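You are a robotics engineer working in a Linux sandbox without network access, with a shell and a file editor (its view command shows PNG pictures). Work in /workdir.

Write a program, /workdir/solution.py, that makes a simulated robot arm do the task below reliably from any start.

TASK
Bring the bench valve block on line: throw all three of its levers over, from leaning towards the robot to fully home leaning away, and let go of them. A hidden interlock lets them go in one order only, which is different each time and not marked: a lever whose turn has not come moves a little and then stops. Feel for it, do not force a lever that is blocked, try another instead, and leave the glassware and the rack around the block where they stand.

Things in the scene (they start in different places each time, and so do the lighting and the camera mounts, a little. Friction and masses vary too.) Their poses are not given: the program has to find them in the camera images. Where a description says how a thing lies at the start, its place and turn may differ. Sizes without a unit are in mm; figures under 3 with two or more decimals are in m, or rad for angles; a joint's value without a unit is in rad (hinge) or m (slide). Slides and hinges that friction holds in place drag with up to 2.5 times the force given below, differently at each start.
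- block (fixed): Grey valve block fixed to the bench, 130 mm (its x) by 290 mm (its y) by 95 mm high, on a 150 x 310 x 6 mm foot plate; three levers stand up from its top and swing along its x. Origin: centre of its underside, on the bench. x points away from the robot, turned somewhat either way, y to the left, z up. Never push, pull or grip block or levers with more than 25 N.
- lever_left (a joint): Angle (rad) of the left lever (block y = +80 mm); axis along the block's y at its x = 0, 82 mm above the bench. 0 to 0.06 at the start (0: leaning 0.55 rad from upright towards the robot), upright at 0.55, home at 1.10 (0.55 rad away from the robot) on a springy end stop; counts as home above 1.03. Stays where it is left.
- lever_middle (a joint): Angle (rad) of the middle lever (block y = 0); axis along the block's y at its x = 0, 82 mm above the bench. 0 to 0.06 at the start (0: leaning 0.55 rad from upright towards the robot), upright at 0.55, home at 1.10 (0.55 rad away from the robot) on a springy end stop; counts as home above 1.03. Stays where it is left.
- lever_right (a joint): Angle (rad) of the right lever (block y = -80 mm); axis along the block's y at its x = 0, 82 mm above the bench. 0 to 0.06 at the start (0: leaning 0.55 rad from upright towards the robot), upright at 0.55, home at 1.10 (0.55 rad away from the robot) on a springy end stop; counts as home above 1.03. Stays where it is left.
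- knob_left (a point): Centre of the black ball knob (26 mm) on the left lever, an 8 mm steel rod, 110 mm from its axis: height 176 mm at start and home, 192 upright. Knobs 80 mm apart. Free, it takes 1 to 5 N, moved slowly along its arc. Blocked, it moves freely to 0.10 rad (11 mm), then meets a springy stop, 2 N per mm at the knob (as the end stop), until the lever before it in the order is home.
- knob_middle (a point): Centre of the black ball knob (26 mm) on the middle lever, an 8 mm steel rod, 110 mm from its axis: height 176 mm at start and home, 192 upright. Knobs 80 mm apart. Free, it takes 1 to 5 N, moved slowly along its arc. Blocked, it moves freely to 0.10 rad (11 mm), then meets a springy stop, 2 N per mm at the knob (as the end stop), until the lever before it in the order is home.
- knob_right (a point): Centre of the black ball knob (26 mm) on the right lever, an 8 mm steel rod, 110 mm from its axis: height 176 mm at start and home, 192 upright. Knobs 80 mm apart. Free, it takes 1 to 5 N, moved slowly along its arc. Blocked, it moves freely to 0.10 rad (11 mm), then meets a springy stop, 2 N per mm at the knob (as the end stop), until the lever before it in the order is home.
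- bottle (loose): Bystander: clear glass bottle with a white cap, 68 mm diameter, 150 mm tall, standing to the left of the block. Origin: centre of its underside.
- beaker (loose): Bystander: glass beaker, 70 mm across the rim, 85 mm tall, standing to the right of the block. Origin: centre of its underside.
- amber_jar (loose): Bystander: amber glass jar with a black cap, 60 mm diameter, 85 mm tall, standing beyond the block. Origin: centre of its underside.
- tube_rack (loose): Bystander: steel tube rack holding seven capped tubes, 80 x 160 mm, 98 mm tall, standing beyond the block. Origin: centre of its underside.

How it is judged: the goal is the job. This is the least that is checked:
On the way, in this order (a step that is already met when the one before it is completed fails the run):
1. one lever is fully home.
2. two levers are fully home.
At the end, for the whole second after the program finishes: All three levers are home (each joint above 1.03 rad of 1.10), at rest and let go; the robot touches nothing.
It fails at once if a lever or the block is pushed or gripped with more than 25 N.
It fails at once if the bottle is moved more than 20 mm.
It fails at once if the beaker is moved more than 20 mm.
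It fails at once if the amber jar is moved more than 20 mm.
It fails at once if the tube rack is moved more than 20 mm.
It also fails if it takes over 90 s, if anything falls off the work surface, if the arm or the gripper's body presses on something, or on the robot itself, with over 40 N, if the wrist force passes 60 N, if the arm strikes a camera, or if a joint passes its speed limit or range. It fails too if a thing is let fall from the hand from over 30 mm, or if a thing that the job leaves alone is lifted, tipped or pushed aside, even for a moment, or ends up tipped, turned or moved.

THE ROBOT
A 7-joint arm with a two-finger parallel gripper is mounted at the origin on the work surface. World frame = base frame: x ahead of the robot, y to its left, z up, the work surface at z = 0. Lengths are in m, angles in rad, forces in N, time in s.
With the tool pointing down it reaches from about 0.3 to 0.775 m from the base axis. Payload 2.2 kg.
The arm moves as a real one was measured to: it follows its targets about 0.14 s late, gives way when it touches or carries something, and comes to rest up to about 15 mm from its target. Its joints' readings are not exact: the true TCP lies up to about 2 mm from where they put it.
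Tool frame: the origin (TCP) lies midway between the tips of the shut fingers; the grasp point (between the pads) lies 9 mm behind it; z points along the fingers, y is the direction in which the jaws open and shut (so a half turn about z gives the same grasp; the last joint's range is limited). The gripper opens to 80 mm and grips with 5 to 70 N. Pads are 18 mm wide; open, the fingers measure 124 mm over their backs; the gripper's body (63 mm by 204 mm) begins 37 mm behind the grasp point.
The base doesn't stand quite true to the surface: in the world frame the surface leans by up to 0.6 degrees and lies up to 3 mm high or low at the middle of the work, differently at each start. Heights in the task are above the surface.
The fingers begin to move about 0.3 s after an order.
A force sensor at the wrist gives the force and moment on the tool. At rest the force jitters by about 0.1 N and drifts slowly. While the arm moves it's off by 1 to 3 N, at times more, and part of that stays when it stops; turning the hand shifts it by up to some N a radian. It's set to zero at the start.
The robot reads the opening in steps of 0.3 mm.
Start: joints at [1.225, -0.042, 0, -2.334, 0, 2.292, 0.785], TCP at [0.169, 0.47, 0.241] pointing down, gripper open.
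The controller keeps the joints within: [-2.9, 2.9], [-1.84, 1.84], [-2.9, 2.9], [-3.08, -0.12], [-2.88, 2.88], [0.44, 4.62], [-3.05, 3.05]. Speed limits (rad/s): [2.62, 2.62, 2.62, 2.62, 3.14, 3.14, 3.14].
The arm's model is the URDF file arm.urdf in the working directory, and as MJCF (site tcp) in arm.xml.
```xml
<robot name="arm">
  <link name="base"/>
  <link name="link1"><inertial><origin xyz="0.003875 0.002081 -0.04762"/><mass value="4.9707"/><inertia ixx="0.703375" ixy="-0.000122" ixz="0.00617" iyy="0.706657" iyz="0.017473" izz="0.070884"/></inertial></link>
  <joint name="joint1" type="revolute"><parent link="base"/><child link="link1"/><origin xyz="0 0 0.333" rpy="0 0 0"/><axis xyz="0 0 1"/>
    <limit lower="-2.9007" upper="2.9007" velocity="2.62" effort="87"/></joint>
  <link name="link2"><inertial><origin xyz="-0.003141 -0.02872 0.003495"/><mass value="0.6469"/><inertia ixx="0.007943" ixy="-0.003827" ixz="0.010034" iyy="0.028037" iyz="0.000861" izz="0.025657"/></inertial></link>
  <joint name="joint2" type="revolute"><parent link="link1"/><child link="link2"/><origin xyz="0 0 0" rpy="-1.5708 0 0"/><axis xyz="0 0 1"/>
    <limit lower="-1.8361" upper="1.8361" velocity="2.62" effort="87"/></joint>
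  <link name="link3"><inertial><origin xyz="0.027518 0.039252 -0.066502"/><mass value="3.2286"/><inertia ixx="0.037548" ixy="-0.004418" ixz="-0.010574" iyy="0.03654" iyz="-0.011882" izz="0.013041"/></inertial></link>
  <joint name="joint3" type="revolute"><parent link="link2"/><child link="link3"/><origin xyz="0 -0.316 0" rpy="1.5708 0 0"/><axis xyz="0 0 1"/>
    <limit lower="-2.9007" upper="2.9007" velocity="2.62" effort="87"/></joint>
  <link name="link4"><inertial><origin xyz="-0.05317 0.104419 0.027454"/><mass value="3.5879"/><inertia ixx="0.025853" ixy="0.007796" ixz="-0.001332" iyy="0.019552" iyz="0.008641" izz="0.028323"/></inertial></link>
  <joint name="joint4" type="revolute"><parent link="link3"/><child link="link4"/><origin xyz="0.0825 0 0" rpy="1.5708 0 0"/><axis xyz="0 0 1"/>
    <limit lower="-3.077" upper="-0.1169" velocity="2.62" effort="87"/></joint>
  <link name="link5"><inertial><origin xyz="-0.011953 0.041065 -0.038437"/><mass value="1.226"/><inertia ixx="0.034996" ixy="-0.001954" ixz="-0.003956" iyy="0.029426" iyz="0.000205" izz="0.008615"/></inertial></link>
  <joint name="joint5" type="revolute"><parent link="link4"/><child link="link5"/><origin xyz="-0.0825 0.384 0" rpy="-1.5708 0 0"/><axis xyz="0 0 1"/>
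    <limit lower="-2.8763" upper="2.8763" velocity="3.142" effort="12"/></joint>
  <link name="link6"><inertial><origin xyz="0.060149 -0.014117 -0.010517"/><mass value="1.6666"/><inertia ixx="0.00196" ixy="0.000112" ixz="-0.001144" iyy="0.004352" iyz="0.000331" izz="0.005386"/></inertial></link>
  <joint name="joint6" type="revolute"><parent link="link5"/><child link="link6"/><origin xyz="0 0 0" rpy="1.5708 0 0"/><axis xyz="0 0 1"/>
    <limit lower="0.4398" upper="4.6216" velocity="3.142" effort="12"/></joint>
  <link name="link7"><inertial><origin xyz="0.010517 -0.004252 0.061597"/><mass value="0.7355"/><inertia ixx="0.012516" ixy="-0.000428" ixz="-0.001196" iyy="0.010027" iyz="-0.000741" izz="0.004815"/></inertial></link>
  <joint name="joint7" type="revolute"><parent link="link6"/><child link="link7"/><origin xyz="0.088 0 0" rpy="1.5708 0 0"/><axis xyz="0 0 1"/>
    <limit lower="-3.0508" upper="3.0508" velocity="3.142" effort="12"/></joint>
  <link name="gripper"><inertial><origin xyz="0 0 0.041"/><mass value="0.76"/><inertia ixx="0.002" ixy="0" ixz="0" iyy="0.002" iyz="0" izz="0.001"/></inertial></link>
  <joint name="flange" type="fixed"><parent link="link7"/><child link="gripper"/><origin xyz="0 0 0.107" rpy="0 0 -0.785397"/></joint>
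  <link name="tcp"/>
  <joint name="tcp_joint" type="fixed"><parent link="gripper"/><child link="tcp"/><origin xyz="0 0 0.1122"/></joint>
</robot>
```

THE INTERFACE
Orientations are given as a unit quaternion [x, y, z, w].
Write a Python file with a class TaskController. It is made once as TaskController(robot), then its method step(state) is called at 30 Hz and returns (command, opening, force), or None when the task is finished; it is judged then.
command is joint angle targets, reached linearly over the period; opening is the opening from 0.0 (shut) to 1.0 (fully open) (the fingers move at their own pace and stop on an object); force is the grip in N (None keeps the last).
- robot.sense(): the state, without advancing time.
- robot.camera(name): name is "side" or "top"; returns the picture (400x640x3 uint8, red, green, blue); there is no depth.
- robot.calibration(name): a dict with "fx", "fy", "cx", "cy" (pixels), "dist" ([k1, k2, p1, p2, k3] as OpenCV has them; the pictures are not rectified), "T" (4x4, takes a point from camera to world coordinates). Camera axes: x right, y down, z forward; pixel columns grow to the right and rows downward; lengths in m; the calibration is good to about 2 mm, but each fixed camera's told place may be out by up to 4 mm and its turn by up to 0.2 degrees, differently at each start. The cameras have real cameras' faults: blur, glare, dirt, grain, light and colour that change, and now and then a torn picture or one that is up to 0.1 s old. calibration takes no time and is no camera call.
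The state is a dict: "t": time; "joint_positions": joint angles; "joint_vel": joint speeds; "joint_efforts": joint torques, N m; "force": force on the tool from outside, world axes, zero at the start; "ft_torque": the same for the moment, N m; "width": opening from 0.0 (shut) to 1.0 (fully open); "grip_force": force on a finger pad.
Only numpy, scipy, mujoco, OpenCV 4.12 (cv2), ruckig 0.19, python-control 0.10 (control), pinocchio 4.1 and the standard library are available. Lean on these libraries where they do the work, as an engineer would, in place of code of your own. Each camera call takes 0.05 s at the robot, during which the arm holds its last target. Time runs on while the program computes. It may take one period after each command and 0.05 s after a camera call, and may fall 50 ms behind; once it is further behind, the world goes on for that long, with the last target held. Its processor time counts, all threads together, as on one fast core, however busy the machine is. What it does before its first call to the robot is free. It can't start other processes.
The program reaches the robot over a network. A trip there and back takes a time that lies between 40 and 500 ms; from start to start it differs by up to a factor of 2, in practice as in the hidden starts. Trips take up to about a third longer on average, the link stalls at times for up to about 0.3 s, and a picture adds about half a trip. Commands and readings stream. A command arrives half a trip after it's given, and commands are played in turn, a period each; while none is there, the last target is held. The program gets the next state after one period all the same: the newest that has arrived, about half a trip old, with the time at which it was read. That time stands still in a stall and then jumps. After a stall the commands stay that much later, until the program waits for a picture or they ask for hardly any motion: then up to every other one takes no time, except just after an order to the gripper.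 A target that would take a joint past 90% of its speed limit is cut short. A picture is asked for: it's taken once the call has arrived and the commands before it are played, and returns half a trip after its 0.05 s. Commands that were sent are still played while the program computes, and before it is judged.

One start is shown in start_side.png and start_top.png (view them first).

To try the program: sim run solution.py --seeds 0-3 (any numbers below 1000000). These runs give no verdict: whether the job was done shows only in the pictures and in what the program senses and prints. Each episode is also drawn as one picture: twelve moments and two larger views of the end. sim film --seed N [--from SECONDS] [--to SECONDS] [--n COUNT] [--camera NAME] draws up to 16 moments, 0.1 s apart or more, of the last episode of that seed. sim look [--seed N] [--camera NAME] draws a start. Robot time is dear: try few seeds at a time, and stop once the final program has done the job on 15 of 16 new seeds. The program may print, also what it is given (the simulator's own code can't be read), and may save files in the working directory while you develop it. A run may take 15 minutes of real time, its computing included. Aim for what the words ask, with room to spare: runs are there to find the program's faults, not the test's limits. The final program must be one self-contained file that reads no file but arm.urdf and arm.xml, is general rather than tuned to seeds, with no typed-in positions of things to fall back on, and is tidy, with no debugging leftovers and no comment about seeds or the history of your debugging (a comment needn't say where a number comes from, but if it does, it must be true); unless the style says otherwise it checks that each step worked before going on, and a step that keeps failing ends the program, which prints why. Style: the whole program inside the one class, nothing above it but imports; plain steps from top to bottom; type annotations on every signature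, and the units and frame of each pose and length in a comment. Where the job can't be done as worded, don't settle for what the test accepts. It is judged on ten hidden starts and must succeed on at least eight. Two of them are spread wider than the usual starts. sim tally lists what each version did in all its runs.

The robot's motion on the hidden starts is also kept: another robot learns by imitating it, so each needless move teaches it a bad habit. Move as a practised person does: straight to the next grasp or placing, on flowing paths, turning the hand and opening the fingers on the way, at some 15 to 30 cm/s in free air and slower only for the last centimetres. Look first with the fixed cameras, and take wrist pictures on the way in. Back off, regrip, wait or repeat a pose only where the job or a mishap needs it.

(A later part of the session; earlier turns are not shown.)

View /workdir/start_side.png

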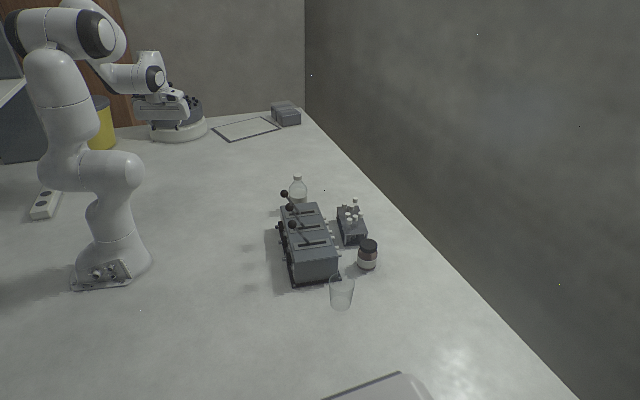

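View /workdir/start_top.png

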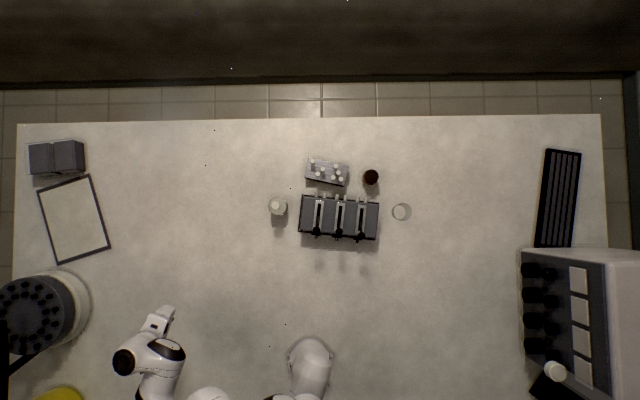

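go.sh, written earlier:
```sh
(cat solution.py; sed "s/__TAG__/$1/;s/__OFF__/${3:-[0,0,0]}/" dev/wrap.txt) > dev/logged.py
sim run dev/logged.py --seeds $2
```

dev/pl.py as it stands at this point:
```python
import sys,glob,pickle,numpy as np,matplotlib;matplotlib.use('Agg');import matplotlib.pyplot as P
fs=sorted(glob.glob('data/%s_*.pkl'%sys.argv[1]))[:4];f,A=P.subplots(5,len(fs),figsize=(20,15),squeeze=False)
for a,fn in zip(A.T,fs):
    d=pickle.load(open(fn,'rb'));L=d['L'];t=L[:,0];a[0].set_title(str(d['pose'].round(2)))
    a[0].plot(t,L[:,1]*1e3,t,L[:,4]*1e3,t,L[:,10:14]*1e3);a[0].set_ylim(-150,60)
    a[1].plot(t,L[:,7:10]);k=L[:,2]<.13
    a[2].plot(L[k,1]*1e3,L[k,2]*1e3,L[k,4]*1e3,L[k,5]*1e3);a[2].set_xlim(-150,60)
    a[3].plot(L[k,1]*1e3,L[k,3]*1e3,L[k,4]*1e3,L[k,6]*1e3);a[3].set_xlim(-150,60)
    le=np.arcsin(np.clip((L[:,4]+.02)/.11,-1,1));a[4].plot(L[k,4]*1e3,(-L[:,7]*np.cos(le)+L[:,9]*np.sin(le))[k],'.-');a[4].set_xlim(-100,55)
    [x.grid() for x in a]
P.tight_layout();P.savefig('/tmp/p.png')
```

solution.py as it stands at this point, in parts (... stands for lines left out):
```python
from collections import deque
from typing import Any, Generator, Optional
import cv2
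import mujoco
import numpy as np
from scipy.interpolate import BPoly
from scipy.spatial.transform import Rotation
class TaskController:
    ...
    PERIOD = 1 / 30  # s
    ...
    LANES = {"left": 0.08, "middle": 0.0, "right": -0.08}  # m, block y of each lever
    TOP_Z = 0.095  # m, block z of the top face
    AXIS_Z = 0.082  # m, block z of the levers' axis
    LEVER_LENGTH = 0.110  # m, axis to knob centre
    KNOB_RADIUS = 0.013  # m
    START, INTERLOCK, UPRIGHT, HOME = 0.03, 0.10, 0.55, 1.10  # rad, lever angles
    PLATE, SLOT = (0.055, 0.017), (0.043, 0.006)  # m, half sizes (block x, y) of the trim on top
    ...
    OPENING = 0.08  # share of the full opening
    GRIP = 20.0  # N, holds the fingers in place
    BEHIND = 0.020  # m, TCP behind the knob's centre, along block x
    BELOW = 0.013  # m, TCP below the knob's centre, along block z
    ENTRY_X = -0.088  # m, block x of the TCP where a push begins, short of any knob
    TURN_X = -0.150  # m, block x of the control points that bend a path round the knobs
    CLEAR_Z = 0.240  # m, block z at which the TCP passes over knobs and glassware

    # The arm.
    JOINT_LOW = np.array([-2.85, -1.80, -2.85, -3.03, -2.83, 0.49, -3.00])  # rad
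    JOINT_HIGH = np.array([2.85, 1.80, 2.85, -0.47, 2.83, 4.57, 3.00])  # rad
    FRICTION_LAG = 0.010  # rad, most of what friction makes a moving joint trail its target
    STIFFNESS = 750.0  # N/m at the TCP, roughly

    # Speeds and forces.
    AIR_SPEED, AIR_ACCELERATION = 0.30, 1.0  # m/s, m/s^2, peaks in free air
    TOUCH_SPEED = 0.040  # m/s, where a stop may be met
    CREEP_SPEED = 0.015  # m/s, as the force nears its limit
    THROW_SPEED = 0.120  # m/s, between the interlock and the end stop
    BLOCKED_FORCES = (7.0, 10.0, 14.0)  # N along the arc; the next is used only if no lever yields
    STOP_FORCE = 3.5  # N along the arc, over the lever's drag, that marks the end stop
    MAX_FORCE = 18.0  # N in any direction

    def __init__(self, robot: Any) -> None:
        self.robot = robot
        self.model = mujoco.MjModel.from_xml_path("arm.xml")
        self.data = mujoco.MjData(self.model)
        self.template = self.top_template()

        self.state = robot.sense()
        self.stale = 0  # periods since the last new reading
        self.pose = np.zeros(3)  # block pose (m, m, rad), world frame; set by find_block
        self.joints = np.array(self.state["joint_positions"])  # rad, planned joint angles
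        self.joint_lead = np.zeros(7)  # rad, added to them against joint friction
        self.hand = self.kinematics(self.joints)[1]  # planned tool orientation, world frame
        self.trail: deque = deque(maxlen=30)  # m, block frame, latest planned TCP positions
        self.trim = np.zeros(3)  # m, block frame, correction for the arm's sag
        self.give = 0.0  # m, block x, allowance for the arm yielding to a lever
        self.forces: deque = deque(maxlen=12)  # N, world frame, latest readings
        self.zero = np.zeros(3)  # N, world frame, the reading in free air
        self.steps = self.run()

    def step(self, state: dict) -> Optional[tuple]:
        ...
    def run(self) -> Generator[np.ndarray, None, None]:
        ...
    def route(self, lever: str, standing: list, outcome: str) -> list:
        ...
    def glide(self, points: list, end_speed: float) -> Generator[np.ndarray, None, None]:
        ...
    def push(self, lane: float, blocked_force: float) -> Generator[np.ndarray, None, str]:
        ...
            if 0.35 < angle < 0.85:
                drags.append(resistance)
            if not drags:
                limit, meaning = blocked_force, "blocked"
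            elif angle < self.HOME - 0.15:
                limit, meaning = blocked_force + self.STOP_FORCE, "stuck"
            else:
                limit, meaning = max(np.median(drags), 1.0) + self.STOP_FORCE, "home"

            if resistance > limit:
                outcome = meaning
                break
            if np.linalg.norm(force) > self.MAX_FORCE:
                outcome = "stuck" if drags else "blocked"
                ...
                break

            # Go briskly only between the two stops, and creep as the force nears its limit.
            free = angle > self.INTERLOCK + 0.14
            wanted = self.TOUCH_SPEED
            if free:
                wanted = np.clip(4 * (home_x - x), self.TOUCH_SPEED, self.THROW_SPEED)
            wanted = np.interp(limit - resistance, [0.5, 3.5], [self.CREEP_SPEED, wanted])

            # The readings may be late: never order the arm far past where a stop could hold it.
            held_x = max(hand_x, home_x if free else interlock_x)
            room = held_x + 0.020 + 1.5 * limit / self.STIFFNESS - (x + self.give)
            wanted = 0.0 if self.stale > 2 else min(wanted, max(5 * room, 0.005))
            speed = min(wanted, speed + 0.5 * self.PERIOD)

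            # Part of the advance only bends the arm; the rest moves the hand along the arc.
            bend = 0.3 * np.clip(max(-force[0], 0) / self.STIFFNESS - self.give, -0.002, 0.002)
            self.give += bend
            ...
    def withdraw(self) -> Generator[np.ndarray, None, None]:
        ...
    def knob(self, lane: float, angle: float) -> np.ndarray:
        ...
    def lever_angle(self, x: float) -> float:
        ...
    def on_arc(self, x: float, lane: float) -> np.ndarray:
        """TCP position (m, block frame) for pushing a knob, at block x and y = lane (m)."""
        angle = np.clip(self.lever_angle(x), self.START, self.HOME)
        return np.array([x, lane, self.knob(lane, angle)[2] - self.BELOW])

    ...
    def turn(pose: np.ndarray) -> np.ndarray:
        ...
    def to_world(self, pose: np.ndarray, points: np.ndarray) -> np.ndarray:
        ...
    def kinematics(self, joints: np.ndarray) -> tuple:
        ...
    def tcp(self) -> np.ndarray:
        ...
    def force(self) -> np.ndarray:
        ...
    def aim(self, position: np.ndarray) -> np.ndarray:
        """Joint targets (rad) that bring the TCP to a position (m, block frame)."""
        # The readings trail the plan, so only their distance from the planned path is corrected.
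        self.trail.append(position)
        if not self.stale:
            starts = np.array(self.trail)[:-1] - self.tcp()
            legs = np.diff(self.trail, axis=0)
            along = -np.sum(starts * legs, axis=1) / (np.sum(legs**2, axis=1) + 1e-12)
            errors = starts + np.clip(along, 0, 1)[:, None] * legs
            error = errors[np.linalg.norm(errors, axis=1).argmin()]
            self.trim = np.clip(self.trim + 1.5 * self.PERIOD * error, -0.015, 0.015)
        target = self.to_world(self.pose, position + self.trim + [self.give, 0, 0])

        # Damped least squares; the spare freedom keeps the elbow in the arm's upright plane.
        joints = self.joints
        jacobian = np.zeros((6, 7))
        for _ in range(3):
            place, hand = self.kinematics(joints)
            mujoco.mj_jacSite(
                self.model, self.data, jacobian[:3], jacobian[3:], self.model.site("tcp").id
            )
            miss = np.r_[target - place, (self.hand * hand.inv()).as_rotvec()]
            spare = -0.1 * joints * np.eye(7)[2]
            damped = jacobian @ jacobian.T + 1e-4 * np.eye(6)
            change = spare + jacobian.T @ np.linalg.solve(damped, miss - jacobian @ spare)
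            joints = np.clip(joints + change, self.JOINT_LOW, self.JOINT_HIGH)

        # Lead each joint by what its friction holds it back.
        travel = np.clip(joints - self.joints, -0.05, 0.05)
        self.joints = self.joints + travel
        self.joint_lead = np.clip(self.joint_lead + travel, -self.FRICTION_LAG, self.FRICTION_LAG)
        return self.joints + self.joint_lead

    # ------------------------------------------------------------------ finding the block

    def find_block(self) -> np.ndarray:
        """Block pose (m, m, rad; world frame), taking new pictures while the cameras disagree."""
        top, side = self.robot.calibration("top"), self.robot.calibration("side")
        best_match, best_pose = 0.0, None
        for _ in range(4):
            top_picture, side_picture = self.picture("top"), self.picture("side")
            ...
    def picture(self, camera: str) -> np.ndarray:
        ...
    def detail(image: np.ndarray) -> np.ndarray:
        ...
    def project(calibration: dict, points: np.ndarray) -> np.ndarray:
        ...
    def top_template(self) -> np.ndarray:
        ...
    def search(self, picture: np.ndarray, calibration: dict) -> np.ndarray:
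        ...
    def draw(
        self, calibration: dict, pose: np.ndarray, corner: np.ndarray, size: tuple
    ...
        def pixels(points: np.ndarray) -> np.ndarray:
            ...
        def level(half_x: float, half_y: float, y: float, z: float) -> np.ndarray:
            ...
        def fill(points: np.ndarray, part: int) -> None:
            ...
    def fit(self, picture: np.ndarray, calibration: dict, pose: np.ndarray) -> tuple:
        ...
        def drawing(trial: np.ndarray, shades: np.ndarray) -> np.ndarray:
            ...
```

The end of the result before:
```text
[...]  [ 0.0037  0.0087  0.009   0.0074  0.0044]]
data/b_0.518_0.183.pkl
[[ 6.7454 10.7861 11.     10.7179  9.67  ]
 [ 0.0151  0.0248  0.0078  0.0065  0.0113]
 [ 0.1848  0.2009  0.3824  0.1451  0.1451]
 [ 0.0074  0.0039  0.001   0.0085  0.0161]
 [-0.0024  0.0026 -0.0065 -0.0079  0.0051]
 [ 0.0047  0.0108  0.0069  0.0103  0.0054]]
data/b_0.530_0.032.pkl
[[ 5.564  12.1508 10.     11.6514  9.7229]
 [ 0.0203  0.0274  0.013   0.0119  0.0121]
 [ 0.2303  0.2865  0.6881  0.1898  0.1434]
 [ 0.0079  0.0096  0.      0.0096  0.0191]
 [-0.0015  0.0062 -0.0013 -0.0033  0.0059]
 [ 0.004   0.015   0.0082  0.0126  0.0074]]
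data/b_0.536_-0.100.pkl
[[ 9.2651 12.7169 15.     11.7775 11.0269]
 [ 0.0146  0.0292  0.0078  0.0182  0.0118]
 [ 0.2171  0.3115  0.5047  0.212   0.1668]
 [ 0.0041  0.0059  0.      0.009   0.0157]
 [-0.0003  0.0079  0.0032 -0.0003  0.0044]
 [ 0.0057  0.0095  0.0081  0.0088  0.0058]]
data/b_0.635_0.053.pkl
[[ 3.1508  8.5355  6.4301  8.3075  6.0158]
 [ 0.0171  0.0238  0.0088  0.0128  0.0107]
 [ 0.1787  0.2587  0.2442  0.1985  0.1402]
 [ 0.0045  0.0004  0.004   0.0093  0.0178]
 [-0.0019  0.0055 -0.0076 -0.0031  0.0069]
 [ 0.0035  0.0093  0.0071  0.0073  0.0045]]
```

```bash
cd /workdir; cat > dev/plant.py <<'E'
import glob,pickle,numpy as np,mujoco
class Plant:
    def __init__(s,q,fr,kx=750,kd=37,ks=1):
        s.m=m=mujoco.MjModel.from_xml_path('/workdir/arm.xml');m.opt.timestep=1/180;m.opt.gravity[:]=0;m.dof_frictionloss[:]=fr;m.opt.integrator=3
        m.dof_solimp[:,:2]=.99;m.dof_solref[:,0]=.012
        s.Kq=np.array([40,30,50,25,35,25,10.])*ks;m.dof_damping[:]=np.array([4,6,5,5,3,2,1.])*kd/37;s.Kx=np.array([kx]*3+[15]*3);s.Kd=np.array([37]*3+[2]*3)*kd/37
        s.d=mujoco.MjData(m);s.d.qpos[:]=q;mujoco.mj_forward(m,s.d);s.J=np.zeros((6,7));s.last=q.copy()
    def step(s,c,F):
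        m,d,J=s.m,s.d,s.J
        for i in range(6):
            u=s.last+(c-s.last)*(i+1)/6;mujoco.mj_jacSite(m,d,J[:3],J[3:],0);e=u-d.qpos
            f=F(d.site_xpos[0]) if callable(F) else F
            d.qfrc_applied[:]=s.Kq*e+J.T@(s.Kx*(J@e)-s.Kd*(J@d.qvel))+J[:3].T@f+d.qfrc_bias
            mujoco.mj_step(m,d)
        s.last=c.copy();return d.qpos.copy()
def one(fn):
    from scipy.optimize import least_squares
    D=pickle.load(open(fn,'rb'));L=D['L'][:400];c=L[:,14:21];q=L[:,21:28];n=np.arange(len(L));a=D['pose'][2]
    B=np.array([[np.cos(a),-np.sin(a),0],[np.sin(a),np.cos(a),0],[0,0,1]])
    F=L[:,7:10]-np.median(L[(L[:,4]<-.09)&(L[:,4]>-.125),7:10],0);F[L[:,4]<-.085]=0;F=F@B.T
    def sim(p):
        P=Plant(q[0],p[1:8],p[8],p[9]);u=np.stack([np.interp(n-p[0],n,c[:,j]) for j in range(7)],1)
        return (np.array([P.step(u[i],F[i]) for i in n])-q).ravel()
    r=least_squares(sim,[6,1.5,1.5,1,1.5,.8,.4,.4,600,37],diff_step=.02,x_scale='jac',loss='soft_l1',f_scale=.003,bounds=(0,np.inf),max_nfev=15)
    return fn,r.x.round(2),(r.fun.reshape(-1,7).std(0)*1e3).round(1)
if __name__=='__main__':
    np.set_printoptions(suppress=True,linewidth=150)
    from multiprocessing import Pool
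    for o in Pool(4).map(one,sorted(glob.glob('data/[ab]_*.pkl'))):print(*o)
E
OMP_NUM_THREADS=1 python dev/plant.py
```

```text
data/a_0.540_0.024.pkl [  4.17   0.94   0.91   0.66   0.43   0.96   0.38   0.36 394.85  51.46] [5.9 8.6 2.7 9.6 3.5 3.1 6.6]
data/a_0.544_-0.034.pkl [  4.36   0.91   0.76   0.65   0.51   0.67   0.39   0.33 398.92  51.41] [1.1 5.  2.4 4.9 4.5 3.5 2.7]
data/a_0.601_0.195.pkl [  4.82   0.85   0.71   0.78   0.73  14.8    0.37   0.35 399.56  47.1 ] [1.8 4.6 2.1 3.6 0.3 4.3 1.9]
data/b_0.518_0.183.pkl [  7.81   0.84   0.79   0.72   0.41   0.43   0.38   0.24 389.63  51.79] [ 4.6  8.1  2.9 10.3  3.6  4.4  5. ]
data/b_0.530_0.032.pkl [  7.07   0.92   0.66   0.77   1.11   1.72   0.43   0.31 334.93  44.51] [ 9.2 14.7  4.1 16.1  3.9  5.6  6.4]
data/b_0.536_-0.100.pkl [  9.32   0.92   0.6    0.7    0.5    1.22   0.44   0.4  367.48  46.84] [2.8 5.8 3.9 4.4 2.  4.2 3. ]
data/b_0.635_0.053.pkl [  4.89   0.86   0.66   0.68   0.71   1.16   0.43   0.35 380.59  48.25] [3.2 5.3 2.7 5.7 2.1 4.3 2.8]
```

```bash
cd /workdir; cat > dev/bench.py <<'E'
import sys,io,contextlib;sys.path[:0]=['.','dev']
import numpy as np,solution
from plant import Plant
from collections import deque
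Q0=np.array([1.225,-0.042,0,-2.334,0,2.292,0.785])
class R:
    def sense(s):return dict(t=0,joint_positions=Q0)
def episode(cls,seed,delay=None,drag=None):
    g=np.random.default_rng(seed);y=g.uniform(-.22,.22);pose=np.array([g.uniform(.43,.68-.25*abs(y)),y,y*2+g.uniform(-.6,.6)])
    c=cls(R());c.find_block=lambda:pose;B=c.turn(pose);o=np.r_[pose[:2],0]
    P=Plant(Q0,np.array([.9,.75,.7,.55,.9,.4,.35])*g.uniform(.8,1.25,7),390,50);order=list(g.permutation(3));ang=g.uniform(0,.06,3);dr=g.uniform(2,4.5,3) if drag is None else [drag]*3
    dl=delay or int(g.integers(4,9));buf=deque([(Q0,np.zeros(3),0)]*dl);lanes=[.08,0,-.08];ex=g.uniform(-.005,.005);E=[];Fw=np.zeros(3);clear=1;log=[]
    def F(p):
        nonlocal Fw,clear
        p=(p-o)@B;Fw=np.zeros(3)
        for i,l in enumerate(lanes):
            a=c.lever_angle(p[0]+ex)
            if abs(p[1]-l)<.03 and a>ang[i] and a<ang[i]+.25 and p[2]<.2:
                k=order.index(i);stop=1.1 if k==0 or ang[order[k-1]]>1.03 else .1
                ang[i]=max(ang[i],min(a-dr[i]/2000/.11,stop));f=(a-ang[i])*.11*2000
                Fw=B@[-f/np.cos(ang[i]-.55),0,0];E.append([p[1]-l,p[2]-c.on_arc(p[0],l)[2],np.linalg.norm(Fw)])
            elif ang[i]<.2 and p[0]>-.08 and abs(p[1]-l)>.03: clear=min(clear,abs(p[1]-l))
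        return Fw
    with contextlib.redirect_stdout(io.StringIO()) as so:
      for k in range(2700):
        q,f,t=buf.popleft();u=c.step(dict(t=t,joint_positions=q,force=f+g.normal(0,.4,3),width=.08))
        if u is None:break
        buf.append((P.step(u[0],F),Fw,(k+1)/30));log.append(np.r_[c.trail[-1],(P.d.site_xpos[0]-o)@B])
    E=np.array(E);episode.log=np.array(log);episode.out=so.getvalue()
    return [ang.min()>1.03,k/30,E[:,0].std()*1e3,abs(E[:,0]).max()*1e3,E[:,1].min()*1e3,E[:,1].max()*1e3,E[:,2].max(),clear*1e3]
def make(subs):
    s=open('solution.py').read()
    for a,b in subs:
        assert a in s,a
        s=s.replace(a,b)
    ns={};exec(s,ns);return ns['TaskController']
def job(a):return episode(make(a[0]),*a[1:])
def report(name,subs,*a,n=16):
    from multiprocessing import Pool
    with Pool(4) as p:r=np.array(p.map(job,[(subs,i,*a) for i in range(n)]),float)
    print('%-22s'%name,'ok %.2f t %.1f ystd %.1f ymax %.1f zmin %.1f zmax %.1f F %.1f clr %.0f'%tuple(r.mean(0)),'| worst y %.1f z %.1f %.1f F %.1f clr %.0f'%(r[:,3].max(),r[:,4].min(),r[:,5].max(),r[:,6].max(),r[:,7].min()),flush=True)
E
cat > dev/t1.py <<'E'
from bench import *
no=[("FRICTION_LAG = 0.010","FRICTION_LAG = 0.0")]
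def mb(k,w):return [("np.clip(self.joint_lead + travel, -self.FRICTION_LAG, self.FRICTION_LAG)","np.clip(self.joint_lead + travel/%f,-1,1)"%w),("return self.joints + self.joint_lead","return self.joints + %f*np.linalg.solve(np.diag([40,30,50,25,35,25,10.])+jacobian.T@np.diag([390]*3+[15]*3)@jacobian,self.joint_lead*[.9,.75,.7,.55,.9,.4,.35])"%k)]
def gain(k):return [("1.5 * self.PERIOD * error","%f * self.PERIOD * error"%k)]
slow=[("1.5 * self.PERIOD * error","1.5 * self.PERIOD * (error if position[0]>self.trail[-2][0] else -self.trim)")]
report('cur',[]);report('noff',no);report('noff g0',no+gain(0));report('noff g.8',no+gain(.8));report('noff fwd',no+slow)
for k,w in((.8,.01),(.8,.003),(1,.005)):
  report('mb%s %s g0'%(k,w),mb(k,w)+gain(0));report('mb g.8',mb(k,w)+gain(.8));report('mb fwd',mb(k,w)+slow)
E
OMP_NUM_THREADS=1 python dev/t1.py
```

```text
cur                    ok 1.00 t 21.4 ystd 2.2 ymax 7.8 zmin -6.2 zmax 2.6 F 14.3 clr 47 | worst y 12.9 z -8.2 4.2 F 17.2 clr 39
noff                   ok 1.00 t 21.8 ystd 1.2 ymax 3.9 zmin -6.6 zmax 4.4 F 14.2 clr 51 | worst y 5.4 z -7.7 6.6 F 16.6 clr 49
noff g0                ok 1.00 t 21.3 ystd 1.1 ymax 4.0 zmin -5.6 zmax 5.3 F 14.4 clr 50 | worst y 5.0 z -7.3 6.1 F 17.5 clr 46
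noff g.8               ok 1.00 t 21.6 ystd 1.1 ymax 3.8 zmin -6.9 zmax 5.4 F 14.4 clr 50 | worst y 6.5 z -8.5 6.9 F 17.3 clr 48
noff fwd               ok 1.00 t 21.7 ystd 1.2 ymax 3.7 zmin -6.3 zmax 4.3 F 14.3 clr 50 | worst y 5.7 z -8.0 6.4 F 17.1 clr 46
mb0.8 0.01 g0          ok 1.00 t 20.9 ystd 0.8 ymax 2.6 zmin -5.8 zmax 3.3 F 14.2 clr 49 | worst y 4.0 z -7.6 4.2 F 16.1 clr 46
mb g.8                 ok 1.00 t 21.0 ystd 1.1 ymax 3.2 zmin -6.0 zmax 3.1 F 14.3 clr 49 | worst y 5.1 z -8.0 4.0 F 16.7 clr 48
mb fwd                 ok 1.00 t 21.0 ystd 0.9 ymax 3.1 zmin -5.6 zmax 2.4 F 14.4 clr 49 | worst y 4.8 z -7.4 3.5 F 16.5 clr 46
mb0.8 0.003 g0         ok 1.00 t 20.9 ystd 0.8 ymax 3.0 zmin -5.8 zmax 3.3 F 14.3 clr 49 | worst y 4.6 z -7.7 4.1 F 16.7 clr 46
mb g.8                 ok 1.00 t 21.1 ystd 1.1 ymax 3.5 zmin -6.0 zmax 3.3 F 14.4 clr 50 | worst y 5.2 z -7.9 4.2 F 17.0 clr 48
mb fwd                 ok 1.00 t 21.1 ystd 0.9 ymax 3.4 zmin -5.6 zmax 2.5 F 14.4 clr 49 | worst y 5.3 z -7.2 3.6 F 17.1 clr 46
mb1 0.005 g0           ok 1.00 t 20.8 ystd 0.9 ymax 2.7 zmin -5.8 zmax 3.1 F 14.1 clr 49 | worst y 4.3 z -7.7 3.9 F 16.4 clr 46
mb g.8                 ok 1.00 t 20.9 ystd 1.2 ymax 3.6 zmin -5.7 zmax 2.8 F 14.3 clr 49 | worst y 4.9 z -7.8 3.6 F 16.5 clr 48
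mb fwd                 ok 1.00 t 20.9 ystd 1.0 ymax 3.5 zmin -5.5 zmax 2.4 F 14.5 clr 48 | worst y 5.2 z -7.1 3.5 F 17.0 clr 46
```

```bash
cd /workdir; python - <<'E'
s=open('solution.py').read()
def rep(a,b):
    global s
    assert s.count(a)==1,a
    s=s.replace(a,b)
rep("    FRICTION_LAG = 0.010  # rad, most of what friction makes a moving joint trail its target\n","")
rep("        self.joint_lead = np.zeros(7)  # rad, added to them against joint friction\n","")
a=s.index("\n        # Lead each joint");b=s.index("\n    # ------------------------------------------------------------------ finding")
s=s[:a]+"        self.joints = self.joints + np.clip(joints - self.joints, -0.05, 0.05)\n        return self.joints\n"+s[b:]
rep('''        self.trail.append(position)
        if not self.stale:
''','''        # The correction belongs to one direction of travel and fades on the way back.
        self.trail.append(position)
        if position[0] < self.trail[-2][0]:
            self.trim *= 0.95
        elif not self.stale:
''')
rep("1.5 * self.PERIOD * error","1.2 * self.PERIOD * error")
rep("self.START, self.HOME)\n","self.START, self.HOME - 0.12)\n")
rep("STIFFNESS = 750.0","STIFFNESS = 550.0")
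rep("held_x + 0.020 + 1.5","held_x + 0.015 + 1.5")
open('solution.py','w').write(s)
E
cat > dev/t1.py <<'E'
from bench import *
for v in (.04,.03):
  s=[("TOUCH_SPEED = 0.040","TOUCH_SPEED = %f"%v)]
  for e,nm in(([],''),([("[0.5, 3.5]","[1.5, 4.5]")],'early')):
    report('v%s %s'%(v,nm),s+e);report('  delay 18',s+e,18)
s=[("TOUCH_SPEED = 0.040","TOUCH_SPEED = 0.03")]
for d in (1,5,6.5,9,12.5):report('drag %s'%d,s,None,d,n=8)
E
OMP_NUM_THREADS=1 python dev/t1.py
```

```text
v0.04                  ok 1.00 t 21.5 ystd 1.1 ymax 3.8 zmin -5.8 zmax 4.5 F 14.2 clr 50 | worst y 5.9 z -7.0 6.3 F 17.1 clr 46
  delay 18             ok 1.00 t 24.8 ystd 1.8 ymax 5.7 zmin -8.2 zmax 9.3 F 19.9 clr 49 | worst y 9.1 z -9.3 12.4 F 22.6 clr 46
v0.04 early            ok 1.00 t 22.0 ystd 1.1 ymax 3.6 zmin -5.4 zmax 4.6 F 13.0 clr 50 | worst y 5.8 z -6.4 6.5 F 14.8 clr 46
  delay 18             ok 1.00 t 25.0 ystd 1.8 ymax 5.6 zmin -8.1 zmax 9.3 F 19.6 clr 49 | worst y 9.1 z -9.2 12.3 F 21.9 clr 46
v0.03                  ok 1.00 t 23.9 ystd 1.0 ymax 3.3 zmin -5.3 zmax 3.7 F 12.8 clr 50 | worst y 4.9 z -5.8 5.4 F 14.9 clr 46
  delay 18             ok 1.00 t 26.5 ystd 1.8 ymax 5.6 zmin -8.0 zmax 7.6 F 18.8 clr 49 | worst y 8.1 z -8.7 11.6 F 20.2 clr 47
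v0.03 early            ok 1.00 t 24.6 ystd 1.0 ymax 3.3 zmin -5.1 zmax 3.7 F 12.1 clr 50 | worst y 4.9 z -5.7 5.4 F 14.0 clr 46
  delay 18             ok 1.00 t 26.8 ystd 1.7 ymax 5.5 zmin -7.6 zmax 7.6 F 17.4 clr 49 | worst y 8.1 z -8.4 11.6 F 18.9 clr 47
drag 1                 ok 1.00 t 22.8 ystd 1.0 ymax 3.3 zmin -5.1 zmax 3.7 F 10.2 clr 50 | worst y 5.1 z -5.5 6.3 F 11.1 clr 47
drag 5                 ok 1.00 t 24.8 ystd 1.0 ymax 3.3 zmin -5.0 zmax 3.9 F 13.5 clr 50 | worst y 4.3 z -5.9 6.3 F 14.7 clr 47
drag 6.5               ok 1.00 t 36.1 ystd 1.1 ymax 3.7 zmin -5.6 zmax 4.1 F 15.5 clr 50 | worst y 5.0 z -6.9 6.2 F 16.4 clr 47
drag 9                 ok 1.00 t 37.0 ystd 1.0 ymax 4.1 zmin -5.8 zmax 4.8 F 18.4 clr 50 | worst y 5.3 z -6.4 6.4 F 19.3 clr 47
drag 12.5              ok 1.00 t 54.3 ystd 1.1 ymax 4.3 zmin -6.0 zmax 4.9 F 21.6 clr 50 | worst y 5.5 z -7.0 7.1 F 22.5 clr 47
```

```bash
cd /workdir; sed -i 's/TOUCH_SPEED = 0.040/TOUCH_SPEED = 0.032/; s/\[0.5, 3.5\], \[self.CREEP/[1.0, 4.0], [self.CREEP/; s/max(np.median(drags), 1.0)/max(np.median(drags), 2.5)/' solution.py
bash dev/go.sh c 18-18 "[0.006,0.008,0]"; bash dev/go.sh c 8-8 "[-0.006,-0.008,0]"; bash dev/go.sh c 10-10 "[0,0,0]" 8; bash dev/go.sh c 22-22;  python dev/pl.py c
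cat > dev/end.py <<'E'
import sys,glob,pickle,numpy as np,cv2
T=[]
for fn in sorted(glob.glob('data/%s_*.pkl'%sys.argv[1])):
    d=pickle.load(open(fn,'rb'));T.append(np.vstack([cv2.resize(d[k]['side'][130:310,210:410,::-1],None,fx=2.5,fy=2.5,interpolation=cv2.INTER_CUBIC) for k in('img0','img')]))
cv2.imwrite('/tmp/e.png',np.hstack(T))
E
python dev/end.py c
```

View /tmp/p.png

View /tmp/e.png

```text
seed 18: ran (33.08 s, 0.13 s of it while the program computed)
  peaks (forces smoothed over 0.04 s; joint_speed as a share of its limit): {'wrist_N': 14.05, 'joint_speed': 0.32}
  printed:
    pose [ 0.629  0.002 -0.776]
    6.3 s: middle lever blocked
    9.5 s: left lever blocked
    15.1 s: right lever home
    19.0 s: middle lever blocked
    24.3 s: left lever home
    30.2 s: middle lever home
    All three levers are home and let go.
seed 18 drawn, picture: /workdir/pics/film_33_18.png
1 run
seed 8: ran (31.97 s, 0.08 s of it while the program computed)
  peaks (forces smoothed over 0.04 s; joint_speed as a share of its limit): {'wrist_N': 16.41, 'joint_speed': 0.29}
  printed:
    pose [0.447 0.211 0.584]
    5.2 s: left lever blocked
    11.6 s: middle lever home
    15.8 s: left lever blocked
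    22.2 s: right lever home
    29.3 s: left lever home
    All three levers are home and let go.
seed 8 drawn, picture: /workdir/pics/film_34_8.png
1 run
seed 10: ran (32.68 s, 0.09 s of it while the program computed)
  peaks (forces smoothed over 0.04 s; joint_speed as a share of its limit): {'wrist_N': 16.6, 'joint_speed': 0.36}
  printed:
    pose [ 0.677 -0.005 -0.236]
    6.4 s: left lever blocked
    12.3 s: middle lever home
    16.7 s: left lever blocked
    22.9 s: right lever home
    29.5 s: left lever home
    All three levers are home and let go.
seed 10 drawn, picture: /workdir/pics/film_35_10.png
1 run
seed 22: ran (29.06 s, 0.07 s of it while the program computed)
  peaks (forces smoothed over 0.04 s; joint_speed as a share of its limit): {'wrist_N': 14.59, 'joint_speed': 0.32}
  printed:
    pose [ 0.595 -0.205  0.285]
    7.5 s: left lever blocked
    13.6 s: middle lever home
    20.0 s: left lever home
    26.2 s: right lever home
    All three levers are home and let go.
seed 22 drawn, picture: /workdir/pics/film_36_22.png
1 run
```

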